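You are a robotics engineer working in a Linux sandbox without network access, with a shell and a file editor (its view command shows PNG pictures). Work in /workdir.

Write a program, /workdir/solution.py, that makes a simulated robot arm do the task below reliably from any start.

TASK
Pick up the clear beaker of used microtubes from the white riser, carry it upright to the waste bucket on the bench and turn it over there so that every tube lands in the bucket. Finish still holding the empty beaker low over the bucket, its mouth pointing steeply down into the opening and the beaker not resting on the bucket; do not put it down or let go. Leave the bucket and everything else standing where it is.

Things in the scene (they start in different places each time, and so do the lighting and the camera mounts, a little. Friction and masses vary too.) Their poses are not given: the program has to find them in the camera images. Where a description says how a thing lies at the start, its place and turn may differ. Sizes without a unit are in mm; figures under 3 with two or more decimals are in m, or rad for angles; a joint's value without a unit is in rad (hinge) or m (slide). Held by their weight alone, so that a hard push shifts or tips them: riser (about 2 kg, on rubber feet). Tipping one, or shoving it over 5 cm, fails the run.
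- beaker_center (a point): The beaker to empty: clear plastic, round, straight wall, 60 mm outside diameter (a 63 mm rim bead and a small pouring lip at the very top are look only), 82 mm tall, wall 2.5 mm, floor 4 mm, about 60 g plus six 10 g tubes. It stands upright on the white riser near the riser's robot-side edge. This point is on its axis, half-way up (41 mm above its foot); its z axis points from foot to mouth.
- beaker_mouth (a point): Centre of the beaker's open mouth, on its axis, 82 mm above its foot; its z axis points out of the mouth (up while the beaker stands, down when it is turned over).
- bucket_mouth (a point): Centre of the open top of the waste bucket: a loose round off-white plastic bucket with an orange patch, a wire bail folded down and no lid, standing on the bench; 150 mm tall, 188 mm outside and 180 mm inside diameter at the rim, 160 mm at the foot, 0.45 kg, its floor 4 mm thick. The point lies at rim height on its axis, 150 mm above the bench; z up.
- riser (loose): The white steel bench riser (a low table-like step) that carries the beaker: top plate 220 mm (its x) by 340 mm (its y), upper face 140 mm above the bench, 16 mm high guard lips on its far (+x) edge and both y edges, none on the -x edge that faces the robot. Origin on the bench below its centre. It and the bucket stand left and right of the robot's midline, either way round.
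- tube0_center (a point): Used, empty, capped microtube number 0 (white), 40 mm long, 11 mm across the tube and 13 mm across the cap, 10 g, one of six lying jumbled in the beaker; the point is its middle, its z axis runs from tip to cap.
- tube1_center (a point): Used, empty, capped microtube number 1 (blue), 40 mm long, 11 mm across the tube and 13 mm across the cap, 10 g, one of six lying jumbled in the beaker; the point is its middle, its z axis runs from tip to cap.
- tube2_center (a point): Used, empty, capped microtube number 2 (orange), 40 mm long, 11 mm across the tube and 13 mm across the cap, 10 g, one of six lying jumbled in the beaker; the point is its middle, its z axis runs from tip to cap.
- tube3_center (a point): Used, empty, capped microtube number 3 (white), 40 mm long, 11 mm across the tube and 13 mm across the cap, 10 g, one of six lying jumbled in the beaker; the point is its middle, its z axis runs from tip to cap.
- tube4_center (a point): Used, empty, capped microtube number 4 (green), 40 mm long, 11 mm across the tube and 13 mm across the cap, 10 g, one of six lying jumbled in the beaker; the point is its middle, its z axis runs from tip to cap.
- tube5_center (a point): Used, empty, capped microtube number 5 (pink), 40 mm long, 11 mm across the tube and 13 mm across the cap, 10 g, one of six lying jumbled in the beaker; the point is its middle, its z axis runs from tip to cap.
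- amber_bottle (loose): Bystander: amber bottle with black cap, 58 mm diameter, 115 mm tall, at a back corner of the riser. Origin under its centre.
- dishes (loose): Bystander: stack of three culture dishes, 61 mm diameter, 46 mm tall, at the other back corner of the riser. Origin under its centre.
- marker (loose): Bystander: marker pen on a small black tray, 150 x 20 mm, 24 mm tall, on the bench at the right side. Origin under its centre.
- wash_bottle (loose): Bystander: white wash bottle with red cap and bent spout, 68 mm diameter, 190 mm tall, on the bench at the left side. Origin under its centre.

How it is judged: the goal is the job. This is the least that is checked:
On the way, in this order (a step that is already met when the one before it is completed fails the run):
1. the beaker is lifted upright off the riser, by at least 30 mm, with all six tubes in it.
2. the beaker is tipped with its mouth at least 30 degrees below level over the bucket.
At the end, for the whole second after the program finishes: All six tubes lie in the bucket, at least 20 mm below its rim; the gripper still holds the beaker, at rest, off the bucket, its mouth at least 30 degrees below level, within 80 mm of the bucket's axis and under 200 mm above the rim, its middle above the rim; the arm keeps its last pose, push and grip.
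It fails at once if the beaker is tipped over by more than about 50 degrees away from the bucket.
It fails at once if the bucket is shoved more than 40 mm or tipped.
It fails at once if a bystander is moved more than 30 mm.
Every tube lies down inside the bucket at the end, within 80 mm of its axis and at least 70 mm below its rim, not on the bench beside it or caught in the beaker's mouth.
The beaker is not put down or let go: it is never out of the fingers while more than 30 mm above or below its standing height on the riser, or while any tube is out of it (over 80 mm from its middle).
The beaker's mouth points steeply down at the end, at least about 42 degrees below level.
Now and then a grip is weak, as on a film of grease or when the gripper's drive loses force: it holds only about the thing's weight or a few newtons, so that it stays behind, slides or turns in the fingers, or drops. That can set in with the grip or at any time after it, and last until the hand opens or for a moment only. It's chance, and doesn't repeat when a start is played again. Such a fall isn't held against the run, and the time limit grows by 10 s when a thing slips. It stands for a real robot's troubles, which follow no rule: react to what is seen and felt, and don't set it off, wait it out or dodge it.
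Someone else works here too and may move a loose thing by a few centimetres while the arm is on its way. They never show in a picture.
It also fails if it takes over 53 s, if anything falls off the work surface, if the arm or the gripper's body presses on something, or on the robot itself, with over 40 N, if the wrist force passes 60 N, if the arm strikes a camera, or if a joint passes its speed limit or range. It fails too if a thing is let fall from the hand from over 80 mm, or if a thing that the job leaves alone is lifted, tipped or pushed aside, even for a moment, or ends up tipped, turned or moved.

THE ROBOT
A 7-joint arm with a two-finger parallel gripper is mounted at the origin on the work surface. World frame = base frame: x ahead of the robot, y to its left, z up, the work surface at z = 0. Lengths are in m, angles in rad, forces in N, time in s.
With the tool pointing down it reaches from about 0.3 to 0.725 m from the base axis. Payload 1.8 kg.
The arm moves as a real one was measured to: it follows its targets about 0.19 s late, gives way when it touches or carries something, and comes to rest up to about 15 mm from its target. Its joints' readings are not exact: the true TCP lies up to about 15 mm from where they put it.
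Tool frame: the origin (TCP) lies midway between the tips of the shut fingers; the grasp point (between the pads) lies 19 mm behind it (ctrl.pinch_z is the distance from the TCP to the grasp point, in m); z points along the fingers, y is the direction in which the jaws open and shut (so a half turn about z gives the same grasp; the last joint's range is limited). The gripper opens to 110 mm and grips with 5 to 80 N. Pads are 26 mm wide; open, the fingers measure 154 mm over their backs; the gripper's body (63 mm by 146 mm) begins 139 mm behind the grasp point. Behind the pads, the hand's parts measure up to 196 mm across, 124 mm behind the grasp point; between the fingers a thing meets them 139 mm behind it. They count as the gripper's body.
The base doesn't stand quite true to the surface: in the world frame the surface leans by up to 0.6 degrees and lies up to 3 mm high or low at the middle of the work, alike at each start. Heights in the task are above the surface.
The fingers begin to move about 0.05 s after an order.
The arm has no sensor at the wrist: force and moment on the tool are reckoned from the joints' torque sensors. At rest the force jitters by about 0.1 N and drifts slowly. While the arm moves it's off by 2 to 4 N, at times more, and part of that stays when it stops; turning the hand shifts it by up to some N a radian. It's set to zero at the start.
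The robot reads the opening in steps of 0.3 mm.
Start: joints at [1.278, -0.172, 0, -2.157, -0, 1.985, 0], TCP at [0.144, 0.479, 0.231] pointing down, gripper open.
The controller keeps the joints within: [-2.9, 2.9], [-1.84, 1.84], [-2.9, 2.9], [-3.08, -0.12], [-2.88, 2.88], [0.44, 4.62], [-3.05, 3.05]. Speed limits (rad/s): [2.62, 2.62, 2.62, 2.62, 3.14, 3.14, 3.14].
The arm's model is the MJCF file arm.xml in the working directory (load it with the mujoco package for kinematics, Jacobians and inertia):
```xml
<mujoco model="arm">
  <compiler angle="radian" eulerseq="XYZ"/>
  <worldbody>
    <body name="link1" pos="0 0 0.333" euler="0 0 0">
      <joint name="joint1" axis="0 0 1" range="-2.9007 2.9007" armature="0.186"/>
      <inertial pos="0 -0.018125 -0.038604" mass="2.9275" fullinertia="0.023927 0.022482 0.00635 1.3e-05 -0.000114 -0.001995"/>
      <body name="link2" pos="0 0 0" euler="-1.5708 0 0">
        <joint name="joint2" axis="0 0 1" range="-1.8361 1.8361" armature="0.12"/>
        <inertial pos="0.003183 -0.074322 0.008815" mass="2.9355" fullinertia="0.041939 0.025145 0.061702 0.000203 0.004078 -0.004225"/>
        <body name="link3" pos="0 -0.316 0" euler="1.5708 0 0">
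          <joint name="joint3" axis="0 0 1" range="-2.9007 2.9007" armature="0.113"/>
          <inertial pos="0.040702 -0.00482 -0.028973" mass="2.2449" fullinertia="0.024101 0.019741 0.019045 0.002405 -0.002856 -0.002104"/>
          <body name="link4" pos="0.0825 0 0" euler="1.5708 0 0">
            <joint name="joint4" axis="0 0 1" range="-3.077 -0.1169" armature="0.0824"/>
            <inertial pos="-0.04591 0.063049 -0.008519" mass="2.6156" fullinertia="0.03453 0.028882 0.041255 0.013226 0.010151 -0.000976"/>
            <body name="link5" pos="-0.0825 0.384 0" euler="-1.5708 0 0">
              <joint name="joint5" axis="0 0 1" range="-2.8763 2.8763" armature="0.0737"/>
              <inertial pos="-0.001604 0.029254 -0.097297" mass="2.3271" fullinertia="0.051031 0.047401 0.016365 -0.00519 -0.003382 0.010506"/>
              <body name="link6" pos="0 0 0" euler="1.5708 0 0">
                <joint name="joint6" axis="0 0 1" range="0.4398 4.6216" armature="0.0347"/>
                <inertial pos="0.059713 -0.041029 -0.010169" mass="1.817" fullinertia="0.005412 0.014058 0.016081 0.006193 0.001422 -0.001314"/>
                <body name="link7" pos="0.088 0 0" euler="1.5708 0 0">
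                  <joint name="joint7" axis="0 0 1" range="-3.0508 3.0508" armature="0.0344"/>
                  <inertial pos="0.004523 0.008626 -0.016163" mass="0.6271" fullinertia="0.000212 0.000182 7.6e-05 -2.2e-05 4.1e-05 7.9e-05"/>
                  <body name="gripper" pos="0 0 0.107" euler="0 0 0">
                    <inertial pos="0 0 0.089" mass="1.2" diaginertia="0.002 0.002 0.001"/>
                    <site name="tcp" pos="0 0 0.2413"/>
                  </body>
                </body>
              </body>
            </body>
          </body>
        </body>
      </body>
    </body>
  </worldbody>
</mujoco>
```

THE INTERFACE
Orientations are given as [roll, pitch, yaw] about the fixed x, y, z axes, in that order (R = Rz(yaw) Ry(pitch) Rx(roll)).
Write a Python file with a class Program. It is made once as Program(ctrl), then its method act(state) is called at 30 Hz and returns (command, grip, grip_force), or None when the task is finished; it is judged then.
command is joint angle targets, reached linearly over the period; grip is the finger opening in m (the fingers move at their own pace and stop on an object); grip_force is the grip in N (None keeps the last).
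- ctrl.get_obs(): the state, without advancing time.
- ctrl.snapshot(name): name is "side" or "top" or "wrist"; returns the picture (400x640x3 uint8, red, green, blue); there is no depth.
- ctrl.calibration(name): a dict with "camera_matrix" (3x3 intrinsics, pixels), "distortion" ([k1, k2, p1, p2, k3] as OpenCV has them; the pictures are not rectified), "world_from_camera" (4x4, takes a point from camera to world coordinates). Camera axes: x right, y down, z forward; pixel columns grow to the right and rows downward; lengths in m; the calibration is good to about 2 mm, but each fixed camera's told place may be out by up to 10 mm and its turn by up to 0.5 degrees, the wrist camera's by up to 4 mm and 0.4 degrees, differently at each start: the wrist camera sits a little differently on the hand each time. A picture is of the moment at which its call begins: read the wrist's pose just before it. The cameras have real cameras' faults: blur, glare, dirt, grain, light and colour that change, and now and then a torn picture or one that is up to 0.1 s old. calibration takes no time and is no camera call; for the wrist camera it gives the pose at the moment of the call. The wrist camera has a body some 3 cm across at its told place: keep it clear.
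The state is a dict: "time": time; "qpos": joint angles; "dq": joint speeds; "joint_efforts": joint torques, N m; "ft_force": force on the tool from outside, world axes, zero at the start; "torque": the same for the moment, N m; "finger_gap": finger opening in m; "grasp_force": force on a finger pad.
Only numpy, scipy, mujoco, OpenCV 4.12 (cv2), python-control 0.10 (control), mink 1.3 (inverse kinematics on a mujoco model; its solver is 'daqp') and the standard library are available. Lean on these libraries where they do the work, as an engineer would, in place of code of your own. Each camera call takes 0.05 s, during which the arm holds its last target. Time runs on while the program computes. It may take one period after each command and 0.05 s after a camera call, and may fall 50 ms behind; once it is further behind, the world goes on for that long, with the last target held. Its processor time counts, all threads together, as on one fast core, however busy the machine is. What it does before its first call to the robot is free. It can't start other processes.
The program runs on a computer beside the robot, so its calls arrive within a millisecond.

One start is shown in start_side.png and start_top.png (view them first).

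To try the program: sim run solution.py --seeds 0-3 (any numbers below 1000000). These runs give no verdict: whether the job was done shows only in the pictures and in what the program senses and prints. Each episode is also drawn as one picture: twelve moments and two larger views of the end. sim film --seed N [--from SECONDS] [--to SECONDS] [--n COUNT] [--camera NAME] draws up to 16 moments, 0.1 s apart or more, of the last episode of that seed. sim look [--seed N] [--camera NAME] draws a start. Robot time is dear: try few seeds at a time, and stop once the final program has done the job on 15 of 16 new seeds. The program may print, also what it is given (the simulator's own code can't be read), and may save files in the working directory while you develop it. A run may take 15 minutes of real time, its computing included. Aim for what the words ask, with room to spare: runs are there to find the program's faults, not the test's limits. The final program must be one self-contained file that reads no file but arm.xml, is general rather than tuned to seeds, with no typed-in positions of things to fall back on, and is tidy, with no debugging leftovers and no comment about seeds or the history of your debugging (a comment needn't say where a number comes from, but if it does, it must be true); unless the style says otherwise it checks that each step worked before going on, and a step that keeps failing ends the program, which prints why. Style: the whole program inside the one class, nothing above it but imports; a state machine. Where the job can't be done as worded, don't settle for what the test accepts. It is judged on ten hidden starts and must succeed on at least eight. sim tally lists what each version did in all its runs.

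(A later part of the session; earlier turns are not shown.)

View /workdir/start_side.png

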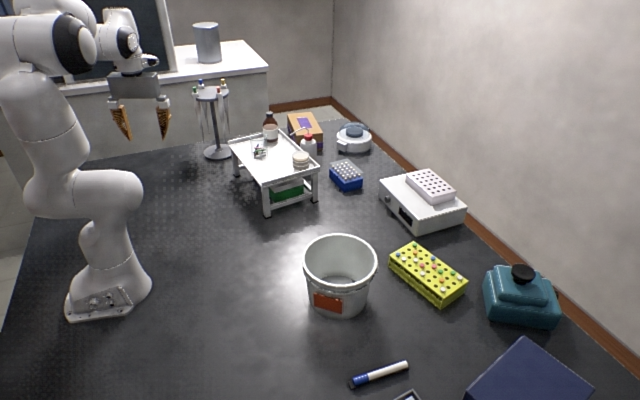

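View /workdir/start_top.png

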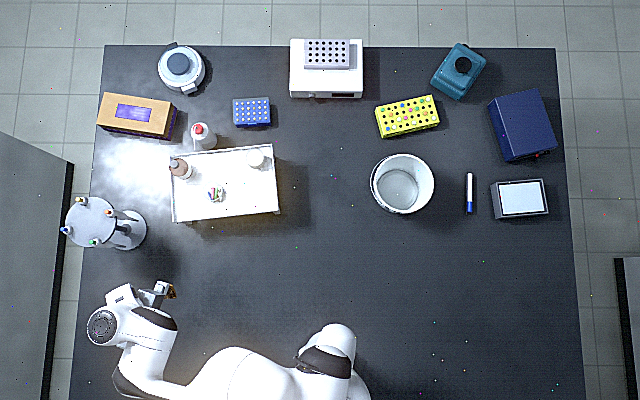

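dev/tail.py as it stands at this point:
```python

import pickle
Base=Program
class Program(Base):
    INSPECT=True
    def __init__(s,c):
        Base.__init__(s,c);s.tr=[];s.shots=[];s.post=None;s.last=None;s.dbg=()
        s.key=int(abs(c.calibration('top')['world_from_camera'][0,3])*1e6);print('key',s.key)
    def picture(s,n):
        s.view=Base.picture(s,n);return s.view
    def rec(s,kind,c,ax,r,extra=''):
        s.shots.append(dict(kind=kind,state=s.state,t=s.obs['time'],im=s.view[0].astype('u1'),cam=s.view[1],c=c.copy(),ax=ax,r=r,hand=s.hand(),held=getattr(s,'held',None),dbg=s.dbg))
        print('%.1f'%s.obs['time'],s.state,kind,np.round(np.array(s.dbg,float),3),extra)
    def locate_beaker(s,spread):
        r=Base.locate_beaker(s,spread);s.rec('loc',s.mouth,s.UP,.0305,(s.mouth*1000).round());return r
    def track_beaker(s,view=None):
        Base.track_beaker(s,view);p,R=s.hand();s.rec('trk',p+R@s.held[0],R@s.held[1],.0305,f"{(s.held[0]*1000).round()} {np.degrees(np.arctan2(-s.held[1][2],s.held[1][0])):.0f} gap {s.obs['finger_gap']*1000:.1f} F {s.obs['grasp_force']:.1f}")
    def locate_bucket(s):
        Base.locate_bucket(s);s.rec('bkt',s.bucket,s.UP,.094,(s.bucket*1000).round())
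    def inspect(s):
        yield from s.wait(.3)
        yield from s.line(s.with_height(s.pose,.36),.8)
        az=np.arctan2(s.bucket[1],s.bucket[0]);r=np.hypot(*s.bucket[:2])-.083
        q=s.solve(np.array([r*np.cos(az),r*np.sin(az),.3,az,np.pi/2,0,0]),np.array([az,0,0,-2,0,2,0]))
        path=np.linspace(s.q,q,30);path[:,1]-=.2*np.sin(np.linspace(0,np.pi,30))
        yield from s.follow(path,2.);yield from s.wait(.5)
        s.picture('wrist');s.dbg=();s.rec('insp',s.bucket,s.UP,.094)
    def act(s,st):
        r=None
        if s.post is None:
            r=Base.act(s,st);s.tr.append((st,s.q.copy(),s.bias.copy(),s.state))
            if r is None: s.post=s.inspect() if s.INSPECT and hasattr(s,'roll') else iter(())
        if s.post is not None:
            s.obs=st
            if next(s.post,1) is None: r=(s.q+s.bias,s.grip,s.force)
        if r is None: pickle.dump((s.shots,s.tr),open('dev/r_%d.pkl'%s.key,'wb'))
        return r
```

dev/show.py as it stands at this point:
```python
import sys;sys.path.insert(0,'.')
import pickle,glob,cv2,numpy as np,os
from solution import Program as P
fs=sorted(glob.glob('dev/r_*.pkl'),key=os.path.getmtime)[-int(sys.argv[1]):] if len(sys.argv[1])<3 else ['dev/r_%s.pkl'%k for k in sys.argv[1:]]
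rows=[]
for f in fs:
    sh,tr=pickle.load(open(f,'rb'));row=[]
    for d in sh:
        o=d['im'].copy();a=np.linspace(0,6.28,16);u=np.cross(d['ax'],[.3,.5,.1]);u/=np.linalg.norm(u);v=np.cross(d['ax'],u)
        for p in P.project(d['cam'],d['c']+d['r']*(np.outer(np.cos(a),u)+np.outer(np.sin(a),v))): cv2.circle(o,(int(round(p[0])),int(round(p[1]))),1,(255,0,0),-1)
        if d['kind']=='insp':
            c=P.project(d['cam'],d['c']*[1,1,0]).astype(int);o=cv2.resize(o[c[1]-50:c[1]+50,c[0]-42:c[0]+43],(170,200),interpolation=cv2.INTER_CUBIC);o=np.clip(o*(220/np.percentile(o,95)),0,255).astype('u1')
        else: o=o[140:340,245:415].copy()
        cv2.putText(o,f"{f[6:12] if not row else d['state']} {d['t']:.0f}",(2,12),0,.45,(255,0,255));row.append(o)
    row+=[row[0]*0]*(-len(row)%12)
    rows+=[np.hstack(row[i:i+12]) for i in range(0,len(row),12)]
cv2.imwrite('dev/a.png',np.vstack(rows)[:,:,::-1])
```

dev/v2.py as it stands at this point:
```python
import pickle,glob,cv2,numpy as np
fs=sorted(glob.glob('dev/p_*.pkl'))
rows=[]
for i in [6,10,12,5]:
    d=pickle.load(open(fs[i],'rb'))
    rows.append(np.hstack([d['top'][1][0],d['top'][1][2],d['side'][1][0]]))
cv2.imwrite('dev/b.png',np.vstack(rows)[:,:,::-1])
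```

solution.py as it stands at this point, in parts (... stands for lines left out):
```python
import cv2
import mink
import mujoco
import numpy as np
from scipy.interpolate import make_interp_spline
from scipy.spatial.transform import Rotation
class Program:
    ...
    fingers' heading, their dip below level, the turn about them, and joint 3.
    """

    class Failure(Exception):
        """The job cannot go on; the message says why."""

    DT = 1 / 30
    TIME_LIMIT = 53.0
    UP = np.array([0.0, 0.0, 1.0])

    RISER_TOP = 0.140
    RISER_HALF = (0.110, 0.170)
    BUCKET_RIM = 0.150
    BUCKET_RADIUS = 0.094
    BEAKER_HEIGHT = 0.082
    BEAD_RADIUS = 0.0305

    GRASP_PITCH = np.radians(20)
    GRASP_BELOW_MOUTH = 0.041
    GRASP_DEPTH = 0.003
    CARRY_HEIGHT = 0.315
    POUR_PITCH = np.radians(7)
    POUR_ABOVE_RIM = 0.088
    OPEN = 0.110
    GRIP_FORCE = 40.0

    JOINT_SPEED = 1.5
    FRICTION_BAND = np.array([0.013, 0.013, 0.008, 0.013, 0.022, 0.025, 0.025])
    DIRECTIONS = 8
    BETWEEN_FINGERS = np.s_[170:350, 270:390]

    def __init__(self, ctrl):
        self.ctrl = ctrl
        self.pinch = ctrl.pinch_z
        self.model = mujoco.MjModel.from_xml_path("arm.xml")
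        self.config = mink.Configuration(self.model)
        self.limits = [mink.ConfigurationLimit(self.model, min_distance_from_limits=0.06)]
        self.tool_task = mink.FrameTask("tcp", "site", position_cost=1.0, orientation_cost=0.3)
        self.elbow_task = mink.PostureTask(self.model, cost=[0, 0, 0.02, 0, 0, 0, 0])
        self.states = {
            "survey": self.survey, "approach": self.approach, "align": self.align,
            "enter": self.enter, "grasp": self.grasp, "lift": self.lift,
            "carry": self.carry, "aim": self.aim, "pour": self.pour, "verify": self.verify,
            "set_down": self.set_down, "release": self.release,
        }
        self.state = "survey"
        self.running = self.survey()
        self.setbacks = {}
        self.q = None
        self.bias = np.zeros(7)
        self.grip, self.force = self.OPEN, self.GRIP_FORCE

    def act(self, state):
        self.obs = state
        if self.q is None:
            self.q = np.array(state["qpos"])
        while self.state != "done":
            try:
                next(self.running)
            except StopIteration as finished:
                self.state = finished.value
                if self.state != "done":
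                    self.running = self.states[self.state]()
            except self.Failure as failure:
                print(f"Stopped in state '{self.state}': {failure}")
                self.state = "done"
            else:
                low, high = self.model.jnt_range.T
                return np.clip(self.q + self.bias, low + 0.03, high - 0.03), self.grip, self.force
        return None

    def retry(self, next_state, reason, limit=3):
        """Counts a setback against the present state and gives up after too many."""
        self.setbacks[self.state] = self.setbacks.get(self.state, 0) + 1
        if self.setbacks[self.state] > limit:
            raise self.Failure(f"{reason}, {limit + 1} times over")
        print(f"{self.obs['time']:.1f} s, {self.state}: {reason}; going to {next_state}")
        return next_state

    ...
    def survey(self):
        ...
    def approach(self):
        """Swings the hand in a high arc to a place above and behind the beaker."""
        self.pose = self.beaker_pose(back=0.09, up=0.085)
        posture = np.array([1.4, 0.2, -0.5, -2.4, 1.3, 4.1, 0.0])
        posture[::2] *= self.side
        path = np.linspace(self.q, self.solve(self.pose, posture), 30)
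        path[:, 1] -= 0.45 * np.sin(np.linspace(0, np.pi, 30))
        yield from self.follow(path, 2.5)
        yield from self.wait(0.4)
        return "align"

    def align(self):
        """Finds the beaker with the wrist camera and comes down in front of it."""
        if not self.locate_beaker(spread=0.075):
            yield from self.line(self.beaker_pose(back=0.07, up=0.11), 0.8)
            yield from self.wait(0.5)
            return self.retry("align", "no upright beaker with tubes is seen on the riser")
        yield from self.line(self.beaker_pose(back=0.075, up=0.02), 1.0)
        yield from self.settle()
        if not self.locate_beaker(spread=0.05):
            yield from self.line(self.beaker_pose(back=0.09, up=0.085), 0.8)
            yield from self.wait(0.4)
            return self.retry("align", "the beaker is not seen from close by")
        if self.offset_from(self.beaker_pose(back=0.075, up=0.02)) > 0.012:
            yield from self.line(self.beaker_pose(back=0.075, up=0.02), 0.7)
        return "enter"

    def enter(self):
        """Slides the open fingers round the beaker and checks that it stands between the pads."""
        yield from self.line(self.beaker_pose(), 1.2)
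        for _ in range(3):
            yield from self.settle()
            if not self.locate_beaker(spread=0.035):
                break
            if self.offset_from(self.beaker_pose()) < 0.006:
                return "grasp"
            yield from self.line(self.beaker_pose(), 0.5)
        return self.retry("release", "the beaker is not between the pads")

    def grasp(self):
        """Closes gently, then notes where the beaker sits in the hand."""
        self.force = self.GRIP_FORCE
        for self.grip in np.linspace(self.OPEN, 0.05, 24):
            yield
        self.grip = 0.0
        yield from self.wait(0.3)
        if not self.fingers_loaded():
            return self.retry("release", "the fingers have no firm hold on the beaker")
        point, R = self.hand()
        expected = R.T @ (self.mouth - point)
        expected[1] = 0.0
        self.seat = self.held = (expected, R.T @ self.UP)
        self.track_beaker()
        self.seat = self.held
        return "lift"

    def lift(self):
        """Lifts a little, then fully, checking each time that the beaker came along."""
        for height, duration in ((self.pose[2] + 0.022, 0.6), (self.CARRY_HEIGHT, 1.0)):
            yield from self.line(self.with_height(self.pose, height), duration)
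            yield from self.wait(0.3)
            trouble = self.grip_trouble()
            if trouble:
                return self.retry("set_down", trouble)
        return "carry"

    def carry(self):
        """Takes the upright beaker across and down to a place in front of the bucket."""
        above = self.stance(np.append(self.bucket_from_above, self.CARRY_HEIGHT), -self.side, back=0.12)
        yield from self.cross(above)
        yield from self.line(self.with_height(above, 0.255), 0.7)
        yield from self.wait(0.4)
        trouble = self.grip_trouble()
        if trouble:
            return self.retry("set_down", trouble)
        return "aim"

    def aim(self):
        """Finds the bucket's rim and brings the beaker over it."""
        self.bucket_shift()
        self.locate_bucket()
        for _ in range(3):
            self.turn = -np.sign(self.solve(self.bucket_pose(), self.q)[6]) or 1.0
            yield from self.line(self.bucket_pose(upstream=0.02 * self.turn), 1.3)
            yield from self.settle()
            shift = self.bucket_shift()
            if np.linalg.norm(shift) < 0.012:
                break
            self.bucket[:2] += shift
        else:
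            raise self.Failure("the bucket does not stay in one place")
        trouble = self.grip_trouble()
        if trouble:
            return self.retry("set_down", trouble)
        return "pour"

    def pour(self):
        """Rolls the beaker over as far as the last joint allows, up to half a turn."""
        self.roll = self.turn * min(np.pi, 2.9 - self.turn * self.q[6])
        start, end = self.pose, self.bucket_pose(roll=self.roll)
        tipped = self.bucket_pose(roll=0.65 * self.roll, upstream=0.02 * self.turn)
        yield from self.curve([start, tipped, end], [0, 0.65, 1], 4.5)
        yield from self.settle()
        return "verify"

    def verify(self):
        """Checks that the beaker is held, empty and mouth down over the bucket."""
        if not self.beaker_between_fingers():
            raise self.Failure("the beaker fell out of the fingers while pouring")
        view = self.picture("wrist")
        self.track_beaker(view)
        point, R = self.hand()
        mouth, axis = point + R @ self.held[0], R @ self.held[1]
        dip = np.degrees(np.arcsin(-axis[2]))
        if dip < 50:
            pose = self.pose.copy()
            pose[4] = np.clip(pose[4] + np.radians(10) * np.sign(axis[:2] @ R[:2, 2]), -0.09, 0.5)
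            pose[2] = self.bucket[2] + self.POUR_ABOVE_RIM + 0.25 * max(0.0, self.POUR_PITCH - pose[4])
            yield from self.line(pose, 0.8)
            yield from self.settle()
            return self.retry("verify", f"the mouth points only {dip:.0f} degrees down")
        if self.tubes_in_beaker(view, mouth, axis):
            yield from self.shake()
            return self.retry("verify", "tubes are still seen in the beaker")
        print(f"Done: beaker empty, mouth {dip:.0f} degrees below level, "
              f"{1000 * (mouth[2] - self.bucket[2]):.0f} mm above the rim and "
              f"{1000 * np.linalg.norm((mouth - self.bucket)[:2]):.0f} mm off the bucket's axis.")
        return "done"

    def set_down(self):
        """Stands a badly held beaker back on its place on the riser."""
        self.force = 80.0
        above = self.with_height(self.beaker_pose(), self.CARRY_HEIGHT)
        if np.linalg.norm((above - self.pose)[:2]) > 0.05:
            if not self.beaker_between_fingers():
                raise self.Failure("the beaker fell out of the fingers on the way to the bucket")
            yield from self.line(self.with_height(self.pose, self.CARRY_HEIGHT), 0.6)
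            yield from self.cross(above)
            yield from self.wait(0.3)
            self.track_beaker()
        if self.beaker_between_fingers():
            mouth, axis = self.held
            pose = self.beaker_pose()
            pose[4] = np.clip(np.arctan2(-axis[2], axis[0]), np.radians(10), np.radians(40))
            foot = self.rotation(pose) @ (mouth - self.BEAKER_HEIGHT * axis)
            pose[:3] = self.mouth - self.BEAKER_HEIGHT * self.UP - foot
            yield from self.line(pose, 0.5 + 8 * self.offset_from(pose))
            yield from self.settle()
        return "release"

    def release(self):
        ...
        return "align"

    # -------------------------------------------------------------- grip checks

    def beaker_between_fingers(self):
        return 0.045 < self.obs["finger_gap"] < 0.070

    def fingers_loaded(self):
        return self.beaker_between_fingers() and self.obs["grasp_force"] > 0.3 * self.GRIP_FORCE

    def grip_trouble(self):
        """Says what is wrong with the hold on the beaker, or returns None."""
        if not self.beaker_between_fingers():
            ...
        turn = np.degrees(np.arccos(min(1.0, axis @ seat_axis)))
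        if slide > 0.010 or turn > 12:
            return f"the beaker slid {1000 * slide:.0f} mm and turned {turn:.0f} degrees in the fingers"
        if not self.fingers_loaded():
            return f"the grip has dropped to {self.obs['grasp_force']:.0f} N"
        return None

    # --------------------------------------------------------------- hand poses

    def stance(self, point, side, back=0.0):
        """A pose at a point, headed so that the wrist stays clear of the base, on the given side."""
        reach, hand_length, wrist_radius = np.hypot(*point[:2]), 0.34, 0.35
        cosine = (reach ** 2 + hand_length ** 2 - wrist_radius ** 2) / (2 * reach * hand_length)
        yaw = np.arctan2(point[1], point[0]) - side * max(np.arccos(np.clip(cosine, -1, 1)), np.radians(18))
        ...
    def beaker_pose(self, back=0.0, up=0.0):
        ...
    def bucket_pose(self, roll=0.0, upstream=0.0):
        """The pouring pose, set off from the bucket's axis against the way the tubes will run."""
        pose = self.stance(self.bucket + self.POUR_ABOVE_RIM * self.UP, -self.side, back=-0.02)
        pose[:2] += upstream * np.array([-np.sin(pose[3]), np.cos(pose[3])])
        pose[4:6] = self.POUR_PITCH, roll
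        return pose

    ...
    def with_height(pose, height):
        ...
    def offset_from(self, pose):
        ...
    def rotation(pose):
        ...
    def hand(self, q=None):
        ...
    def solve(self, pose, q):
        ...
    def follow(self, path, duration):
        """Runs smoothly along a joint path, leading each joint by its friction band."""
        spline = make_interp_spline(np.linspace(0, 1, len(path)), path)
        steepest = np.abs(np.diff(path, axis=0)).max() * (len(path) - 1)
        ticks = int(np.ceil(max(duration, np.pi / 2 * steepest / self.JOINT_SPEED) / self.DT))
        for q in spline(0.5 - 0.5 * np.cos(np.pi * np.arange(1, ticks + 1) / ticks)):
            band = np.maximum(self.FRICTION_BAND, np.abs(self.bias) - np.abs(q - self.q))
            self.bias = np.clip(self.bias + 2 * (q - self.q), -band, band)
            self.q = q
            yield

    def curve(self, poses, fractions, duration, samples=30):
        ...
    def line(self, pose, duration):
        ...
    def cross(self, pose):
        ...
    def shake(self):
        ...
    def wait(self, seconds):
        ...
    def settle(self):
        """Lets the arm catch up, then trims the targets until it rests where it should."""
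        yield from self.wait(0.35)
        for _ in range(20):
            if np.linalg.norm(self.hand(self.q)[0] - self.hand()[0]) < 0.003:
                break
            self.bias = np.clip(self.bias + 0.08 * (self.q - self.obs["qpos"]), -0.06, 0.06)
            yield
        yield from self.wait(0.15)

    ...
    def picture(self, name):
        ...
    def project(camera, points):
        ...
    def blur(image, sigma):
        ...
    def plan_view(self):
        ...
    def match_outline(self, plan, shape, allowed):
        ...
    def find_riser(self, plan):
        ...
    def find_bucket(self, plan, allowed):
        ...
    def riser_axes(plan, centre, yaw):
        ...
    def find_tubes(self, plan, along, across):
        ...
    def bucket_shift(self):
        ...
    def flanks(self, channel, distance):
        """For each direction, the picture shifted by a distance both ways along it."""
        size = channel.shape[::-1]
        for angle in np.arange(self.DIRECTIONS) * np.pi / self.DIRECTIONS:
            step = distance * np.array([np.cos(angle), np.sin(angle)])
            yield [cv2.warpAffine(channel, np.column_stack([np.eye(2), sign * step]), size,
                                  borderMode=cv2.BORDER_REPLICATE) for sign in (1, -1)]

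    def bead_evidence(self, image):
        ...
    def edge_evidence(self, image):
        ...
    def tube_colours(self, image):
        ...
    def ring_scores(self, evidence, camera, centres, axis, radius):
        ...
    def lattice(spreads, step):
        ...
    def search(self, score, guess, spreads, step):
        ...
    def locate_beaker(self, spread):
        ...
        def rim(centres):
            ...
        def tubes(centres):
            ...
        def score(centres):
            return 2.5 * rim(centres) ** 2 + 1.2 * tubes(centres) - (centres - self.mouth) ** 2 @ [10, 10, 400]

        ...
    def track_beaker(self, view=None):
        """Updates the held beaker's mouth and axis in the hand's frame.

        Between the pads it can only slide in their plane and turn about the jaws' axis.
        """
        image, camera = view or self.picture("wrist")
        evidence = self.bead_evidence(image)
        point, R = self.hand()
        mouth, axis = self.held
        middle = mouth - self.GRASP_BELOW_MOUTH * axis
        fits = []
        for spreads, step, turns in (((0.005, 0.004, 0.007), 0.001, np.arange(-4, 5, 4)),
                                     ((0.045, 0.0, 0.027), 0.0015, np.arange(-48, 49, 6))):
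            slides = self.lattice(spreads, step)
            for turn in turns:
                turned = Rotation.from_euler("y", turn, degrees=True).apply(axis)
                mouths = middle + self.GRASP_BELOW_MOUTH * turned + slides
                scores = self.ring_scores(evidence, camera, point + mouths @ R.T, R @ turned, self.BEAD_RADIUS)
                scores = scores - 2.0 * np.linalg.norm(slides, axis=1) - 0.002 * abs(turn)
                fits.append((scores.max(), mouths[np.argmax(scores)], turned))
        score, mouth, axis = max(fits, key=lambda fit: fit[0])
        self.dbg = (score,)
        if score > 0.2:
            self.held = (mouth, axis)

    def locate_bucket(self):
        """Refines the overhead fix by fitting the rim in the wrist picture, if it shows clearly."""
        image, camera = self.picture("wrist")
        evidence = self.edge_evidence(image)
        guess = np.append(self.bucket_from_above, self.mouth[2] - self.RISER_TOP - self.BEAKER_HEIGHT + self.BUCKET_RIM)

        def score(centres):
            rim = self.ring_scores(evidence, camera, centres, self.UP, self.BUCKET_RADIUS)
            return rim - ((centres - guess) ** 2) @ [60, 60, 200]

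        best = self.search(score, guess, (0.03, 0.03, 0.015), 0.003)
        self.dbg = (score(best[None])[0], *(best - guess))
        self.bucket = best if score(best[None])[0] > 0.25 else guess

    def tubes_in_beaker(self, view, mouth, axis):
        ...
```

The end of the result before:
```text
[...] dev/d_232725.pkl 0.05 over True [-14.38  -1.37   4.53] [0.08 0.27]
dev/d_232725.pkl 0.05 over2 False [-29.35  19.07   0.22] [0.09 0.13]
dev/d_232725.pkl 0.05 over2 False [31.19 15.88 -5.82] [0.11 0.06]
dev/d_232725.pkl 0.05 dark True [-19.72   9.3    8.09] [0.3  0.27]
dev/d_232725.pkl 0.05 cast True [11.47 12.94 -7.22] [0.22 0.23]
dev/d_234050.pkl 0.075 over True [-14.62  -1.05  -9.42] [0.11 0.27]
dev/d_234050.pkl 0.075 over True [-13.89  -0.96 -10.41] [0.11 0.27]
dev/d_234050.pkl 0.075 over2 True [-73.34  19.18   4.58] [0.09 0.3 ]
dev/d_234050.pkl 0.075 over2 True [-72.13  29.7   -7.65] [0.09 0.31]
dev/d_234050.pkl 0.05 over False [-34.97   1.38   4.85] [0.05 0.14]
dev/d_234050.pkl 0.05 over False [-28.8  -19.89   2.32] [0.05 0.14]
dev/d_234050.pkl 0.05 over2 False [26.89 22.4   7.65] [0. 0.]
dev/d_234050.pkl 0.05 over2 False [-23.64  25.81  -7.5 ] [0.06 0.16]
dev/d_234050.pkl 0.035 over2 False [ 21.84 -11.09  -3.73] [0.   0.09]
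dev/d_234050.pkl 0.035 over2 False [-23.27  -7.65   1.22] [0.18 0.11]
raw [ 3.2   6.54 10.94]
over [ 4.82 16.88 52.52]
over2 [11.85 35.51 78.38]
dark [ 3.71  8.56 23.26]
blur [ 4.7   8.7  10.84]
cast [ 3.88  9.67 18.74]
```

```bash
cd /workdir; python - <<'E'
s=open('solution.py').read()
def rep(a,b):
    global s
    assert s.count(a)==1,a
    s=s.replace(a,b)
def between(a,b,new):
    global s
    i=s.index(a);j=s.index(b,i);s=s[:i]+new+s[j:]
rep("GRASP_DEPTH = 0.003","GRASP_DEPTH = 0.005")
rep("    GRIP_FORCE = 40.0\n","    GRIP_FORCE = 40.0\n    FULL_FORCE = 80.0\n    FIRM_FORCE = 8.0\n")
rep("    TIME_LIMIT = 53.0\n","    TIME_LIMIT = 53.0\n    SLIP_ALLOWANCE = 10.0\n")
between("    JOINT_SPEED","    DIRECTIONS",'''    JOINT_SPEED = 1.8
    # Each joint stops short of its target by its friction band, and sags by its droop.
    FRICTION_BAND = np.array([0.009, 0.013, 0.008, 0.012, 0.021, 0.016, 0.025])
    DROOP = np.array([0.0, -0.009, 0.0, 0.008, 0.0, 0.012, 0.0])

''')
rep('''        self.q = None
''','''        self.deadline = self.TIME_LIMIT
        self.q = None
''')
rep('''                low, high = self.model.jnt_range.T
                return np.clip(self.q + self.bias, low + 0.03, high - 0.03), self.grip, self.force
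        return None
''','''                return self.command()
        return None

    def command(self):
        """The order for this period; a closed grip that is felt to fade is given full force."""
        if self.grip == 0.0 and self.obs["grasp_force"] < self.FIRM_FORCE:
            self.force = self.FULL_FORCE
        low, high = self.model.jnt_range.T
        return np.clip(self.q + self.DROOP + self.bias, low + 0.03, high - 0.03), self.grip, self.force

    def time_left(self):
        return self.deadline - self.obs["time"]
''')
rep('''        print(f"{self.obs['time']:.1f} s,''','''        if self.time_left() < 4.0:
            raise self.Failure(f"{reason}, and the time is up")
        print(f"{self.obs['time']:.1f} s,''')
rep('''            if self.offset_from(self.beaker_pose()) < 0.006:
''','''            if self.offset_from(self.beaker_pose()) < tolerance:
''')
rep('''        for _ in range(3):
            yield from self.settle()
            if not self.locate_beaker''','''        for tolerance in (0.007, 0.009, 0.014):
            yield from self.settle()
            if not self.locate_beaker''')
between("        self.grip = 0.0\n        yield from self.wait(0.3)",'    def carry','''        self.grip = 0.0
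        yield from self.wait(0.25)
        if not self.beaker_between_fingers():
            return self.retry("release", "the fingers did not close on the beaker")
        point, R = self.hand()
        self.held = (R.T @ (self.mouth - point) * [1, 0, 1], R.T @ self.UP)
        self.track_beaker()
        self.seat = self.held
        if self.obs["grasp_force"] < self.FIRM_FORCE and self.time_left() > 26:
            return self.retry("release", f"the grip is only {self.obs['grasp_force']:.0f} N")
        return "lift"

    def lift(self):
        """Lifts a little, then fully, checking each time that the beaker came along."""
        for height, duration in ((self.pose[2] + 0.022, 0.6), (self.CARRY_HEIGHT, 1.1)):
            yield from self.line(self.with_height(self.pose, height), duration)
            yield from self.wait(0.3)
            trouble = self.grip_trouble(slide=0.010, turn=14, force=self.FIRM_FORCE, time_to_redo=27)
            if trouble:
                return self.retry("set_down", trouble)
        return "carry"

''')
rep('''        yield from self.wait(0.4)
        trouble = self.grip_trouble()
        if trouble:
            return self.retry("set_down", trouble)
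        return "aim"''','''        yield from self.wait(0.4)
        return self.grip_fit_to_pour("aim")''')
rep('''        trouble = self.grip_trouble()
        if trouble:
            return self.retry("set_down", trouble)
        return "pour"''','''        return self.grip_fit_to_pour("pour")''')
rep("self.curve([start, tipped, end], [0, 0.65, 1], 4.5)","self.curve([start, tipped, end], [0, 0.65, 1], 4.2)")
rep("self.roll = self.turn * min(","roll = self.turn * min(");rep("roll=self.roll)","roll=roll)");rep("0.65 * self.roll","0.65 * roll")
rep('''        self.track_beaker(view)
''','''        if not self.track_beaker(view):
            yield from self.wait(0.2)
            return self.retry("verify", "the beaker's rim is not seen in the hand")
''')
rep("        self.force = 80.0\n","")
rep("yield from self.line(self.with_height(self.pose, self.CARRY_HEIGHT), 0.6)","yield from self.line(self.with_height(self.pose, above[2]), 0.9)")
rep("above = self.with_height(self.beaker_pose(), self.CARRY_HEIGHT)","above = self.with_height(self.beaker_pose(), self.CARRY_HEIGHT + self.slide)")
between("    def fingers_loaded","    # --------------------------------------------------------------- hand poses",'''    def grip_trouble(self, slide, turn, force, time_to_redo):
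        """Says why the beaker must be gripped anew, or returns None.

        A hold outside the given bounds is put up with if there is no time to redo it.
        """
        if not self.beaker_between_fingers():
            self.deadline = self.TIME_LIMIT + self.SLIP_ALLOWANCE
            return "the beaker is no longer between the fingers"
        self.track_beaker()
        (mouth, axis), (seat_mouth, seat_axis) = self.held, self.seat
        moved = mouth - seat_mouth - self.GRASP_BELOW_MOUTH * (axis - seat_axis)
        self.slide = np.linalg.norm(moved * [1, 1, 0.5])  # depth in the picture is the least certain
        turned = np.degrees(np.arccos(min(1.0, axis @ seat_axis)))
        trouble = None
        if self.slide > slide or turned > turn:
            self.deadline = self.TIME_LIMIT + self.SLIP_ALLOWANCE
            trouble = f"the beaker slid {1000 * self.slide:.0f} mm and turned {turned:.0f} degrees in the fingers"
        elif self.obs["grasp_force"] < force:
            trouble = f"the grip has faded to {self.obs['grasp_force']:.1f} N"
        if trouble and self.time_left() < time_to_redo:
            print(f"{self.obs['time']:.1f} s, {self.state}: {trouble}; no time to grip anew, going on")
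            return None
        return trouble

    def grip_fit_to_pour(self, next_state):
        """At the bucket only a bad hold is worth the way back to the riser."""
        trouble = self.grip_trouble(slide=0.018, turn=20, force=2.5, time_to_redo=34)
        return self.retry("set_down", trouble) if trouble else next_state

''')
rep("self.stance(self.bucket + self.POUR_ABOVE_RIM * self.UP,","self.stance(self.bucket + (self.POUR_ABOVE_RIM + self.slide) * self.UP,")
rep("        self.bias = np.zeros(7)\n","        self.bias = np.zeros(7)\n        self.slide = 0.0\n")
rep("self.bias + 2 * (q - self.q)","self.bias + 1.5 * (q - self.q)")
rep("self.bias + 0.08 * (self.q","self.bias + 0.11 * (self.q")
rep("return 2.5 * rim(centres) ** 2 + 1.2 * tubes(centres) - (centres - self.mouth) ** 2 @ [10, 10, 400]",
"""colour = tubes(centres)
            bead = rim(centres) ** 2 * np.minimum(1, colour / 0.15)
            return 2.5 * bead + 1.2 * colour - (centres - self.mouth) ** 2 @ [10, 10, 400]""")
rep('''            self.held = (mouth, axis)
''','''            self.held = (mouth, axis)
        return score > 0.2
''')
open('solution.py','w').write(s)
t=open('dev/tail.py').read()
t=t.replace("Base.track_beaker(s,view);","ok=Base.track_beaker(s,view);").replace(""":.1f}")\n    def locate_bucket""",""":.1f}");return ok\n    def locate_bucket""").replace("hasattr(s,'roll')","s.pose[5]!=0")
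open('dev/tail.py','w').write(t)
t=open('dev/show.py').read().replace("o[c[1]-50:c[1]+50,c[0]-42:c[0]+43]","o[c[1]-56:c[1]+56,c[0]-42:c[0]+58]");open('dev/show.py','w').write(t)
E
cat > dev/dry.py <<'E'
import sys;sys.path.insert(0,'.')
import numpy as np,itertools,io,contextlib
from solution import Program
np.set_printoptions(precision=2,suppress=True,linewidth=200)
class C: pinch_z=.0189
class D(Program):
    def survey(s):
        yield
        return 'approach'
    def locate_beaker(s,spread): return True
    def track_beaker(s,v=None): return True
    def picture(s,n): return None
    def bucket_shift(s): return np.zeros(2)
    def locate_bucket(s): s.bucket=np.r_[s.bucket_from_above,.15]
    n=0
    def tubes_in_beaker(s,*a): s.n+=1;return s.n==1 and s.back
    def grip_fit_to_pour(s,nx):
        if nx=='pour' and s.back==1: s.back=2;s.deadline=80;return 'set_down'
        return nx
rng=np.random.default_rng(1);T={0:[],1:[]};worst=dict(step=0,marg=9,wz=9,wr=9,tilt=0,acc=0,stand=9)
B=[(.37,.05),(.38,.25),(.45,.38),(.55,0.0),(.73,.02),(.72,.38),(.55,.2)];K=[(.45,.08),(.46,.35),(.75,.08),(.74,.36),(.6,.22)]
for b,k,side in itertools.product(B,K,(1,-1)):
    P=D(C);P.back=back=int(rng.random()<.5);P.side=side;P.mouth=np.array([b[0],b[1]*side,.222]);P.bucket_from_above=np.array([k[0],-side*k[1]])
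    q=np.array([1.278,-0.172,0,-2.157,0,1.985,0]);t=0;out=io.StringIO();ps=[]
    with contextlib.redirect_stdout(out):
        while True:
            r=P.act(dict(time=t,qpos=q,finger_gap=max(P.grip,.057),grasp_force=40))
            if r is None:break
            worst['step']=max(worst['step'],np.abs(P.q-q).max()*30);q=P.q.copy();t+=1/30
            p,R=P.hand(q);w=P.config.data.xpos[5];lo,hi=P.model.jnt_range.T
            worst['marg']=min(worst['marg'],(q-lo).min(),(hi-q).min());worst['wz']=min(worst['wz'],w[2]);worst['wr']=min(worst['wr'],np.hypot(*w[:2]))
            for x in(p,w): worst['stand']=min(worst['stand'],np.hypot(max(0,np.hypot(x[0]-.38,x[1]-.62)-.08),max(0,x[2]-.31)))
            if P.state=='carry': worst['tilt']=max(worst['tilt'],np.degrees(np.arccos(min(1,(R@P.held[1])[2]))))
    T[back].append(t);o=out.getvalue()
    if 'Done' not in o or int(o.split('mouth ')[-1].split()[0])<58: print(b,k,side,o)
print(worst,{k:(min(v),max(v)) for k,v in T.items()})
E
OMP_NUM_THREADS=1 python dev/dry.py
```

```text
{'step': np.float64(1.8017338638987168), 'marg': np.float64(0.059095903186856535), 'wz': np.float64(0.19079975599801208), 'wr': np.float64(0.2480929217214213), 'tilt': np.float64(0.002276762362308444), 'acc': 0, 'stand': np.float64(0.025995052629812644)} {0: (20.166666666666828, 23.300000000000317), 1: (42.633333333333475, 47.299999999999876)}
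```

```bash
cd /workdir; python - <<'E'
import pickle,glob,cv2,numpy as np
from solution import Program as P
ims=[]
for f in sorted(glob.glob('dev/p_*.pkl'))[:12]:
    d=pickle.load(open(f,'rb'));cal=d['top'][0];im=np.median(d['top'][1],0).astype('u1')
    X,Y=np.meshgrid(np.arange(.6,.2,-.002),np.arange(.85,.45,-.002),indexing='ij')
    ims.append(np.vstack([cv2.remap(im,P.project(cal,np.dstack([X,Y,X*0+z])),None,1) for z in(0.01,.28)]))
cv2.imwrite('dev/a.png',np.hstack(ims[:9])[:,:,::-1])
E
sed -i "s/            for x in(p,w): worst\['stand'\]=.*/            for x in(p,w):\n                c=np.hypot(max(0,np.hypot(x[0]-.40,x[1]-.67)-.08),max(0,x[2]-.33))\n                if c<worst['stand']: worst['stand']=c;worst['where']=(b,k,side,P.state,p.copy(),w.copy())/" dev/dry.py; OMP_NUM_THREADS=1 python dev/dry.py
```

View /workdir/dev/a.png

```text
{'step': np.float64(1.8017338638987168), 'marg': np.float64(0.059095903186856535), 'wz': np.float64(0.19079975599801208), 'wr': np.float64(0.2480929217214213), 'tilt': np.float64(0.002276762362308444), 'acc': 0, 'stand': np.float64(0.06543886414813209), 'where': ((0.45, 0.38), (0.45, 0.08), 1, 'approach', array([0.3 , 0.57, 0.35]), array([0.05, 0.36, 0.46]))} {0: (20.166666666666828, 23.300000000000317), 1: (42.633333333333475, 47.299999999999876)}
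```

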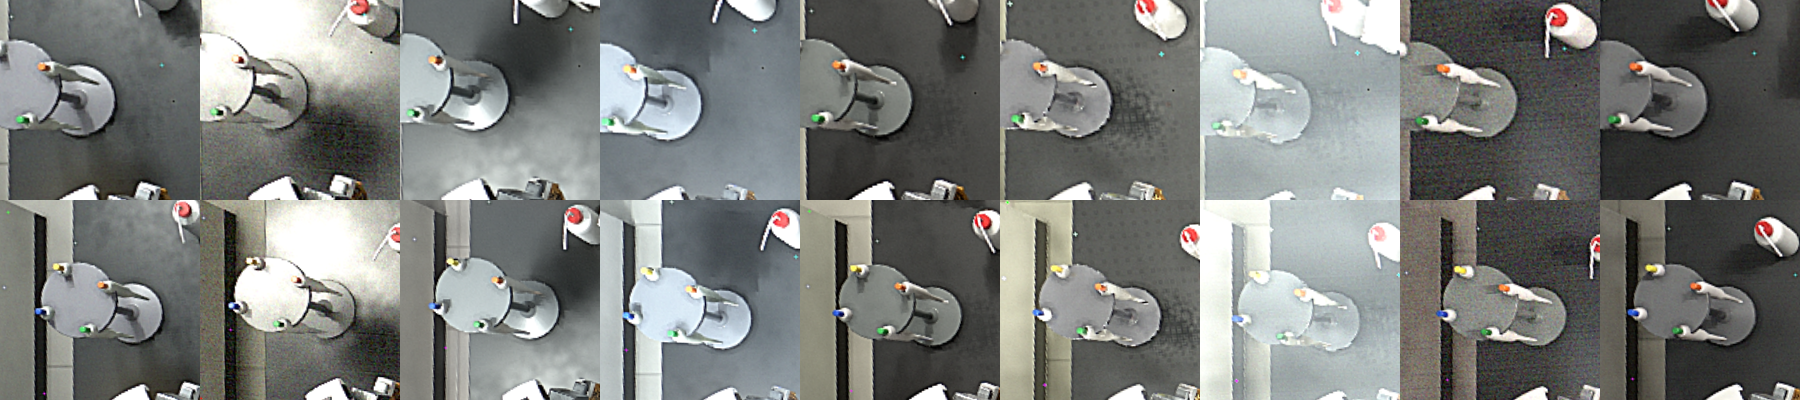

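```bash
cd /workdir; python - <<'E'
s=open('solution.py').read()
a="        path[:, 1] -= 0.45 * np.sin(np.linspace(0, np.pi, 30))\n"
assert a in s
s=s.replace(a,"        path[:, :2] -= np.outer(np.sin(np.linspace(0, np.pi, 30)), [0.45 * (self.side > 0), 0.45])\n")
s=s.replace('"""Swings the hand in a high arc to a place above and behind the beaker."""','"""Swings the hand in a high arc, inboard of the bench\'s left side, to above and behind the beaker."""')
open('solution.py','w').write(s)
E
sed -i 's/x\[1\]-.67/x[1]-.70/' dev/dry.py; OMP_NUM_THREADS=1 python dev/dry.py
cat > dev/inject.py <<'E'

Logged=Program
class Program(Logged):
    INSPECT=False
    t0=None;fired=False
    def act(s,st):
        r=Logged.act(s,st)
        mode={212086:('lift',0.0,1.0),248032:('lift',1.5,N1),210215:('carry',2.0,N2),237683:('aim',1.0,N3)}[s.key]
        if r is None: return r
        if s.state==mode[0] and s.t0 is None: s.t0=st['time'];s.n=0
        if s.t0 is not None and st['time']-s.t0>mode[1] and s.n<round(mode[2]*30):
            s.n+=1;print('inj',round(st['time'],2),round(st['finger_gap']*1000,1),round(st['grasp_force'],1)) if s.n<8 else None
            return r[0],0.0615,5
        return r
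N1=0.067;N2=0.067;N3=0.1
E
cat solution.py dev/tail.py dev/inject.py > dev/run.py; sim run dev/run.py --seeds 4,17,1,3; python dev/show.py 4
```

View /workdir/dev/a.png

```text
{'step': np.float64(1.8017338638987168), 'marg': np.float64(0.059095903186856535), 'wz': np.float64(0.19079975599801208), 'wr': np.float64(0.2480929217214213), 'tilt': np.float64(0.002276762362308444), 'acc': 0, 'stand': np.float64(0.12942240985059014), 'where': ((0.37, 0.05), (0.45, 0.08), 1, 'approach', array([0.27, 0.57, 0.41]), array([0.2 , 0.31, 0.62]))} {0: (20.166666666666828, 23.300000000000317), 1: (42.633333333333475, 47.299999999999876)}
seed 4: ran (36.88 s, 0.94 s of it while the program computed)
  peaks (forces smoothed over 0.04 s; joint_speed as a share of its limit): {'wrist_N': 3.55, 'joint_speed': 0.6}
  printed:
    key 212086
    3.3 align loc [0.497 0.352] [603. 177. 225.]
    5.7 align loc [0.565 0.366] [596. 180. 225.]
    8.1 enter loc [0.524 0.408] [599. 177. 224.]
    9.3 grasp trk [0.508] [ 37.   1. -18.] 20 gap 57.2 F 40.0
    inj 9.47 57.2 40.0
    inj 9.51 58.5 4.9
    inj 9.54 59.5 1.5
    inj 9.57 60.4 0.0
    inj 9.61 61.1 0.0
    inj 9.64 61.1 0.0
    inj 9.68 61.4 0.0
    10.4 lift trk [0.498] [10.  1. -6.] 20 gap 61.4 F 0.0
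    10.4 s, lift: the beaker slid 28 mm and turned 0 degrees in the fingers; going to set_down
    14.1 align loc [0.532 0.355] [595. 179. 225.]
    16.4 align loc [0.582 0.374] [591. 181. 226.]
    18.8 enter loc [0.553 0.412] [593. 178. 225.]
    20.0 grasp trk [0.548] [ 37.   1. -18.] 20 gap 56.9 F 40.0
    21.1 lift trk [0.536] [ 37.   1. -18.] 20 gap 56.9 F 40.0
    22.8 lift trk [0.573] [ 37.   1. -17.] 20 gap 56.9 F 40.0
    27.3 carry trk [0.472] [ 36.   1. -15.] 20 gap 56.9 F 40.0
    27.6 aim bkt [0.421 0.007 0.007 0.006] [ 623. -253.  159.]
    30.3 aim trk [0.761] [ 37.   1. -17.] 20 gap 56.9 F 40.0
    35.4 verify trk [0.741] [ 38.   1. -18.] 20 gap 56.5 F 40.0
    Done: beaker empty, mouth 63 degrees below level, 53 mm above the rim and 4 mm off the bucket's axis.
seed 17: ran (46.04 s, 0.99 s of it while the program computed)
  peaks (forces smoothed over 0.04 s; joint_speed as a share of its limit): {'wrist_N': 8.98, 'joint_speed': 0.63}
  printed:
    key 248032
    3.3 align loc [0.677 0.336] [588.  89. 232.]
    5.7 align loc [0.685 0.359] [587.  91. 229.]
    8.2 enter loc [0.601 0.388] [586.  89. 229.]
    9.4 grasp trk [0.564] [ 37.   1. -22.] 20 gap 58.2 F 4.1
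    9.4 s, grasp: the grip is only 4 N; going to release
    11.4 align loc [0.685 0.346] [587.  93. 231.]
    13.1 align loc [0.699 0.367] [589.  93. 228.]
    15.6 enter loc [0.593 0.403] [586.  92. 229.]
    16.8 grasp trk [0.566] [ 37.   1. -23.] 20 gap 55.9 F 40.0
    17.9 lift trk [0.553] [ 37.   1. -24.] 20 gap 55.9 F 40.0
    inj 18.18 55.9 40.0
    inj 18.21 58.2 5.0
    19.5 lift trk [0.5] [ 16.   1. -18.] 20 gap 54.3 F 80.0
    19.5 s, lift: the beaker slid 21 mm and turned 0 degrees in the fingers; going to set_down
    24.0 align loc [0.65  0.346] [589.  92. 231.]
    25.7 align loc [0.676 0.365] [589.  92. 229.]
    28.3 enter loc [0.576 0.414] [588.  91. 229.]
    29.5 grasp trk [0.579] [ 37.   1. -21.] 20 gap 55.9 F 40.0
    30.6 lift trk [0.554] [ 37.   1. -22.] 20 gap 55.9 F 40.0
    32.2 lift trk [0.529] [ 34.   1. -17.] 20 gap 55.9 F 40.0
    36.8 carry trk [0.554] [ 35.   1. -20.] 20 gap 55.9 F 40.0
    37.1 aim bkt [ 0.49   0.006 -0.009  0.003] [ 554. -337.  160.]
    39.7 aim trk [0.529] [ 33.   0. -13.] 20 gap 55.9 F 40.0
    44.6 verify trk [0.735] [ 35.   1. -20.] 20 gap 55.9 F 40.0
    Done: beaker empty, mouth 63 degrees below level, 63 mm above the rim and 7 mm off the bucket's axis.
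seed 1: ran (25.67 s, 0.69 s of it while the program computed)
  peaks (forces smoothed over 0.04 s; joint_speed as a share of its limit): {'wrist_N': 3.14, 'joint_speed': 0.68}
  printed:
    key 210215
    3.3 align loc [0.643 0.338] [533. -98. 215.]
    5.0 align loc [0.654 0.379] [534. -97. 217.]
    7.6 enter loc [0.554 0.41 ] [ 533. -100.  221.]
    8.8 grasp trk [0.532] [ 40.  -2. -24.] 20 gap 57.5 F 39.9
    9.9 lift trk [0.569] [ 40.  -2. -24.] 20 gap 57.5 F 39.9
    11.5 lift trk [0.508] [ 39.  -2. -20.] 20 gap 57.5 F 39.9
    inj 13.44 57.5 39.9
    inj 13.47 59.5 4.9
    16.2 carry trk [0.538] [ 37.  -2. -18.] 20 gap 56.9 F 80.2
    16.6 aim bkt [0.385 0.017 0.001 0.01 ] [669. 209. 159.]
    19.2 aim trk [0.652] [ 37.  -2. -17.] 20 gap 56.9 F 80.2
    24.2 verify trk [0.56] [ 38.  -2. -19.] 20 gap 56.5 F 80.0
    Done: beaker empty, mouth 62 degrees below level, 58 mm above the rim and 5 mm off the bucket's axis.
seed 3: ran (22.64 s, 0.42 s of it while the program computed)
  peaks (forces smoothed over 0.04 s; joint_speed as a share of its limit): {'wrist_N': 2.85, 'joint_speed': 0.69}
  printed:
    key 237683
    3.6 align loc [0.719 0.352] [ 410. -149.  216.]
    5.9 align loc [0.681 0.364] [ 413. -147.  215.]
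    8.4 enter loc [0.603 0.379] [ 411. -151.  220.]
    9.6 grasp trk [0.581] [ 40.   1. -22.] 20 gap 56.5 F 40.0
    10.7 lift trk [0.595] [ 40.   1. -22.] 20 gap 56.5 F 40.0
    12.3 lift trk [0.578] [ 39.   0. -15.] 20 gap 56.5 F 40.0
    18.4 carry trk [0.546] [ 40.   1. -22.] 20 gap 56.5 F 40.0
    18.7 aim bkt [0.444 0.005 0.02  0.012] [533. 188. 160.]
    inj 19.32 56.5 40.0
    inj 19.36 58.2 5.0
    inj 19.39 59.1 0.0
    21.3 s, aim: the beaker is no longer between the fingers; going to set_down
    Stopped in state 'set_down': the beaker fell out of the fingers on the way to the bucket
seed 1 drawn, picture: /workdir/pics/film_34_1.png
seed 3 drawn, picture: /workdir/pics/film_34_3.png
seed 4 drawn, picture: /workdir/pics/film_34_4.png
seed 17 drawn, picture: /workdir/pics/film_34_17.png
4 run
```

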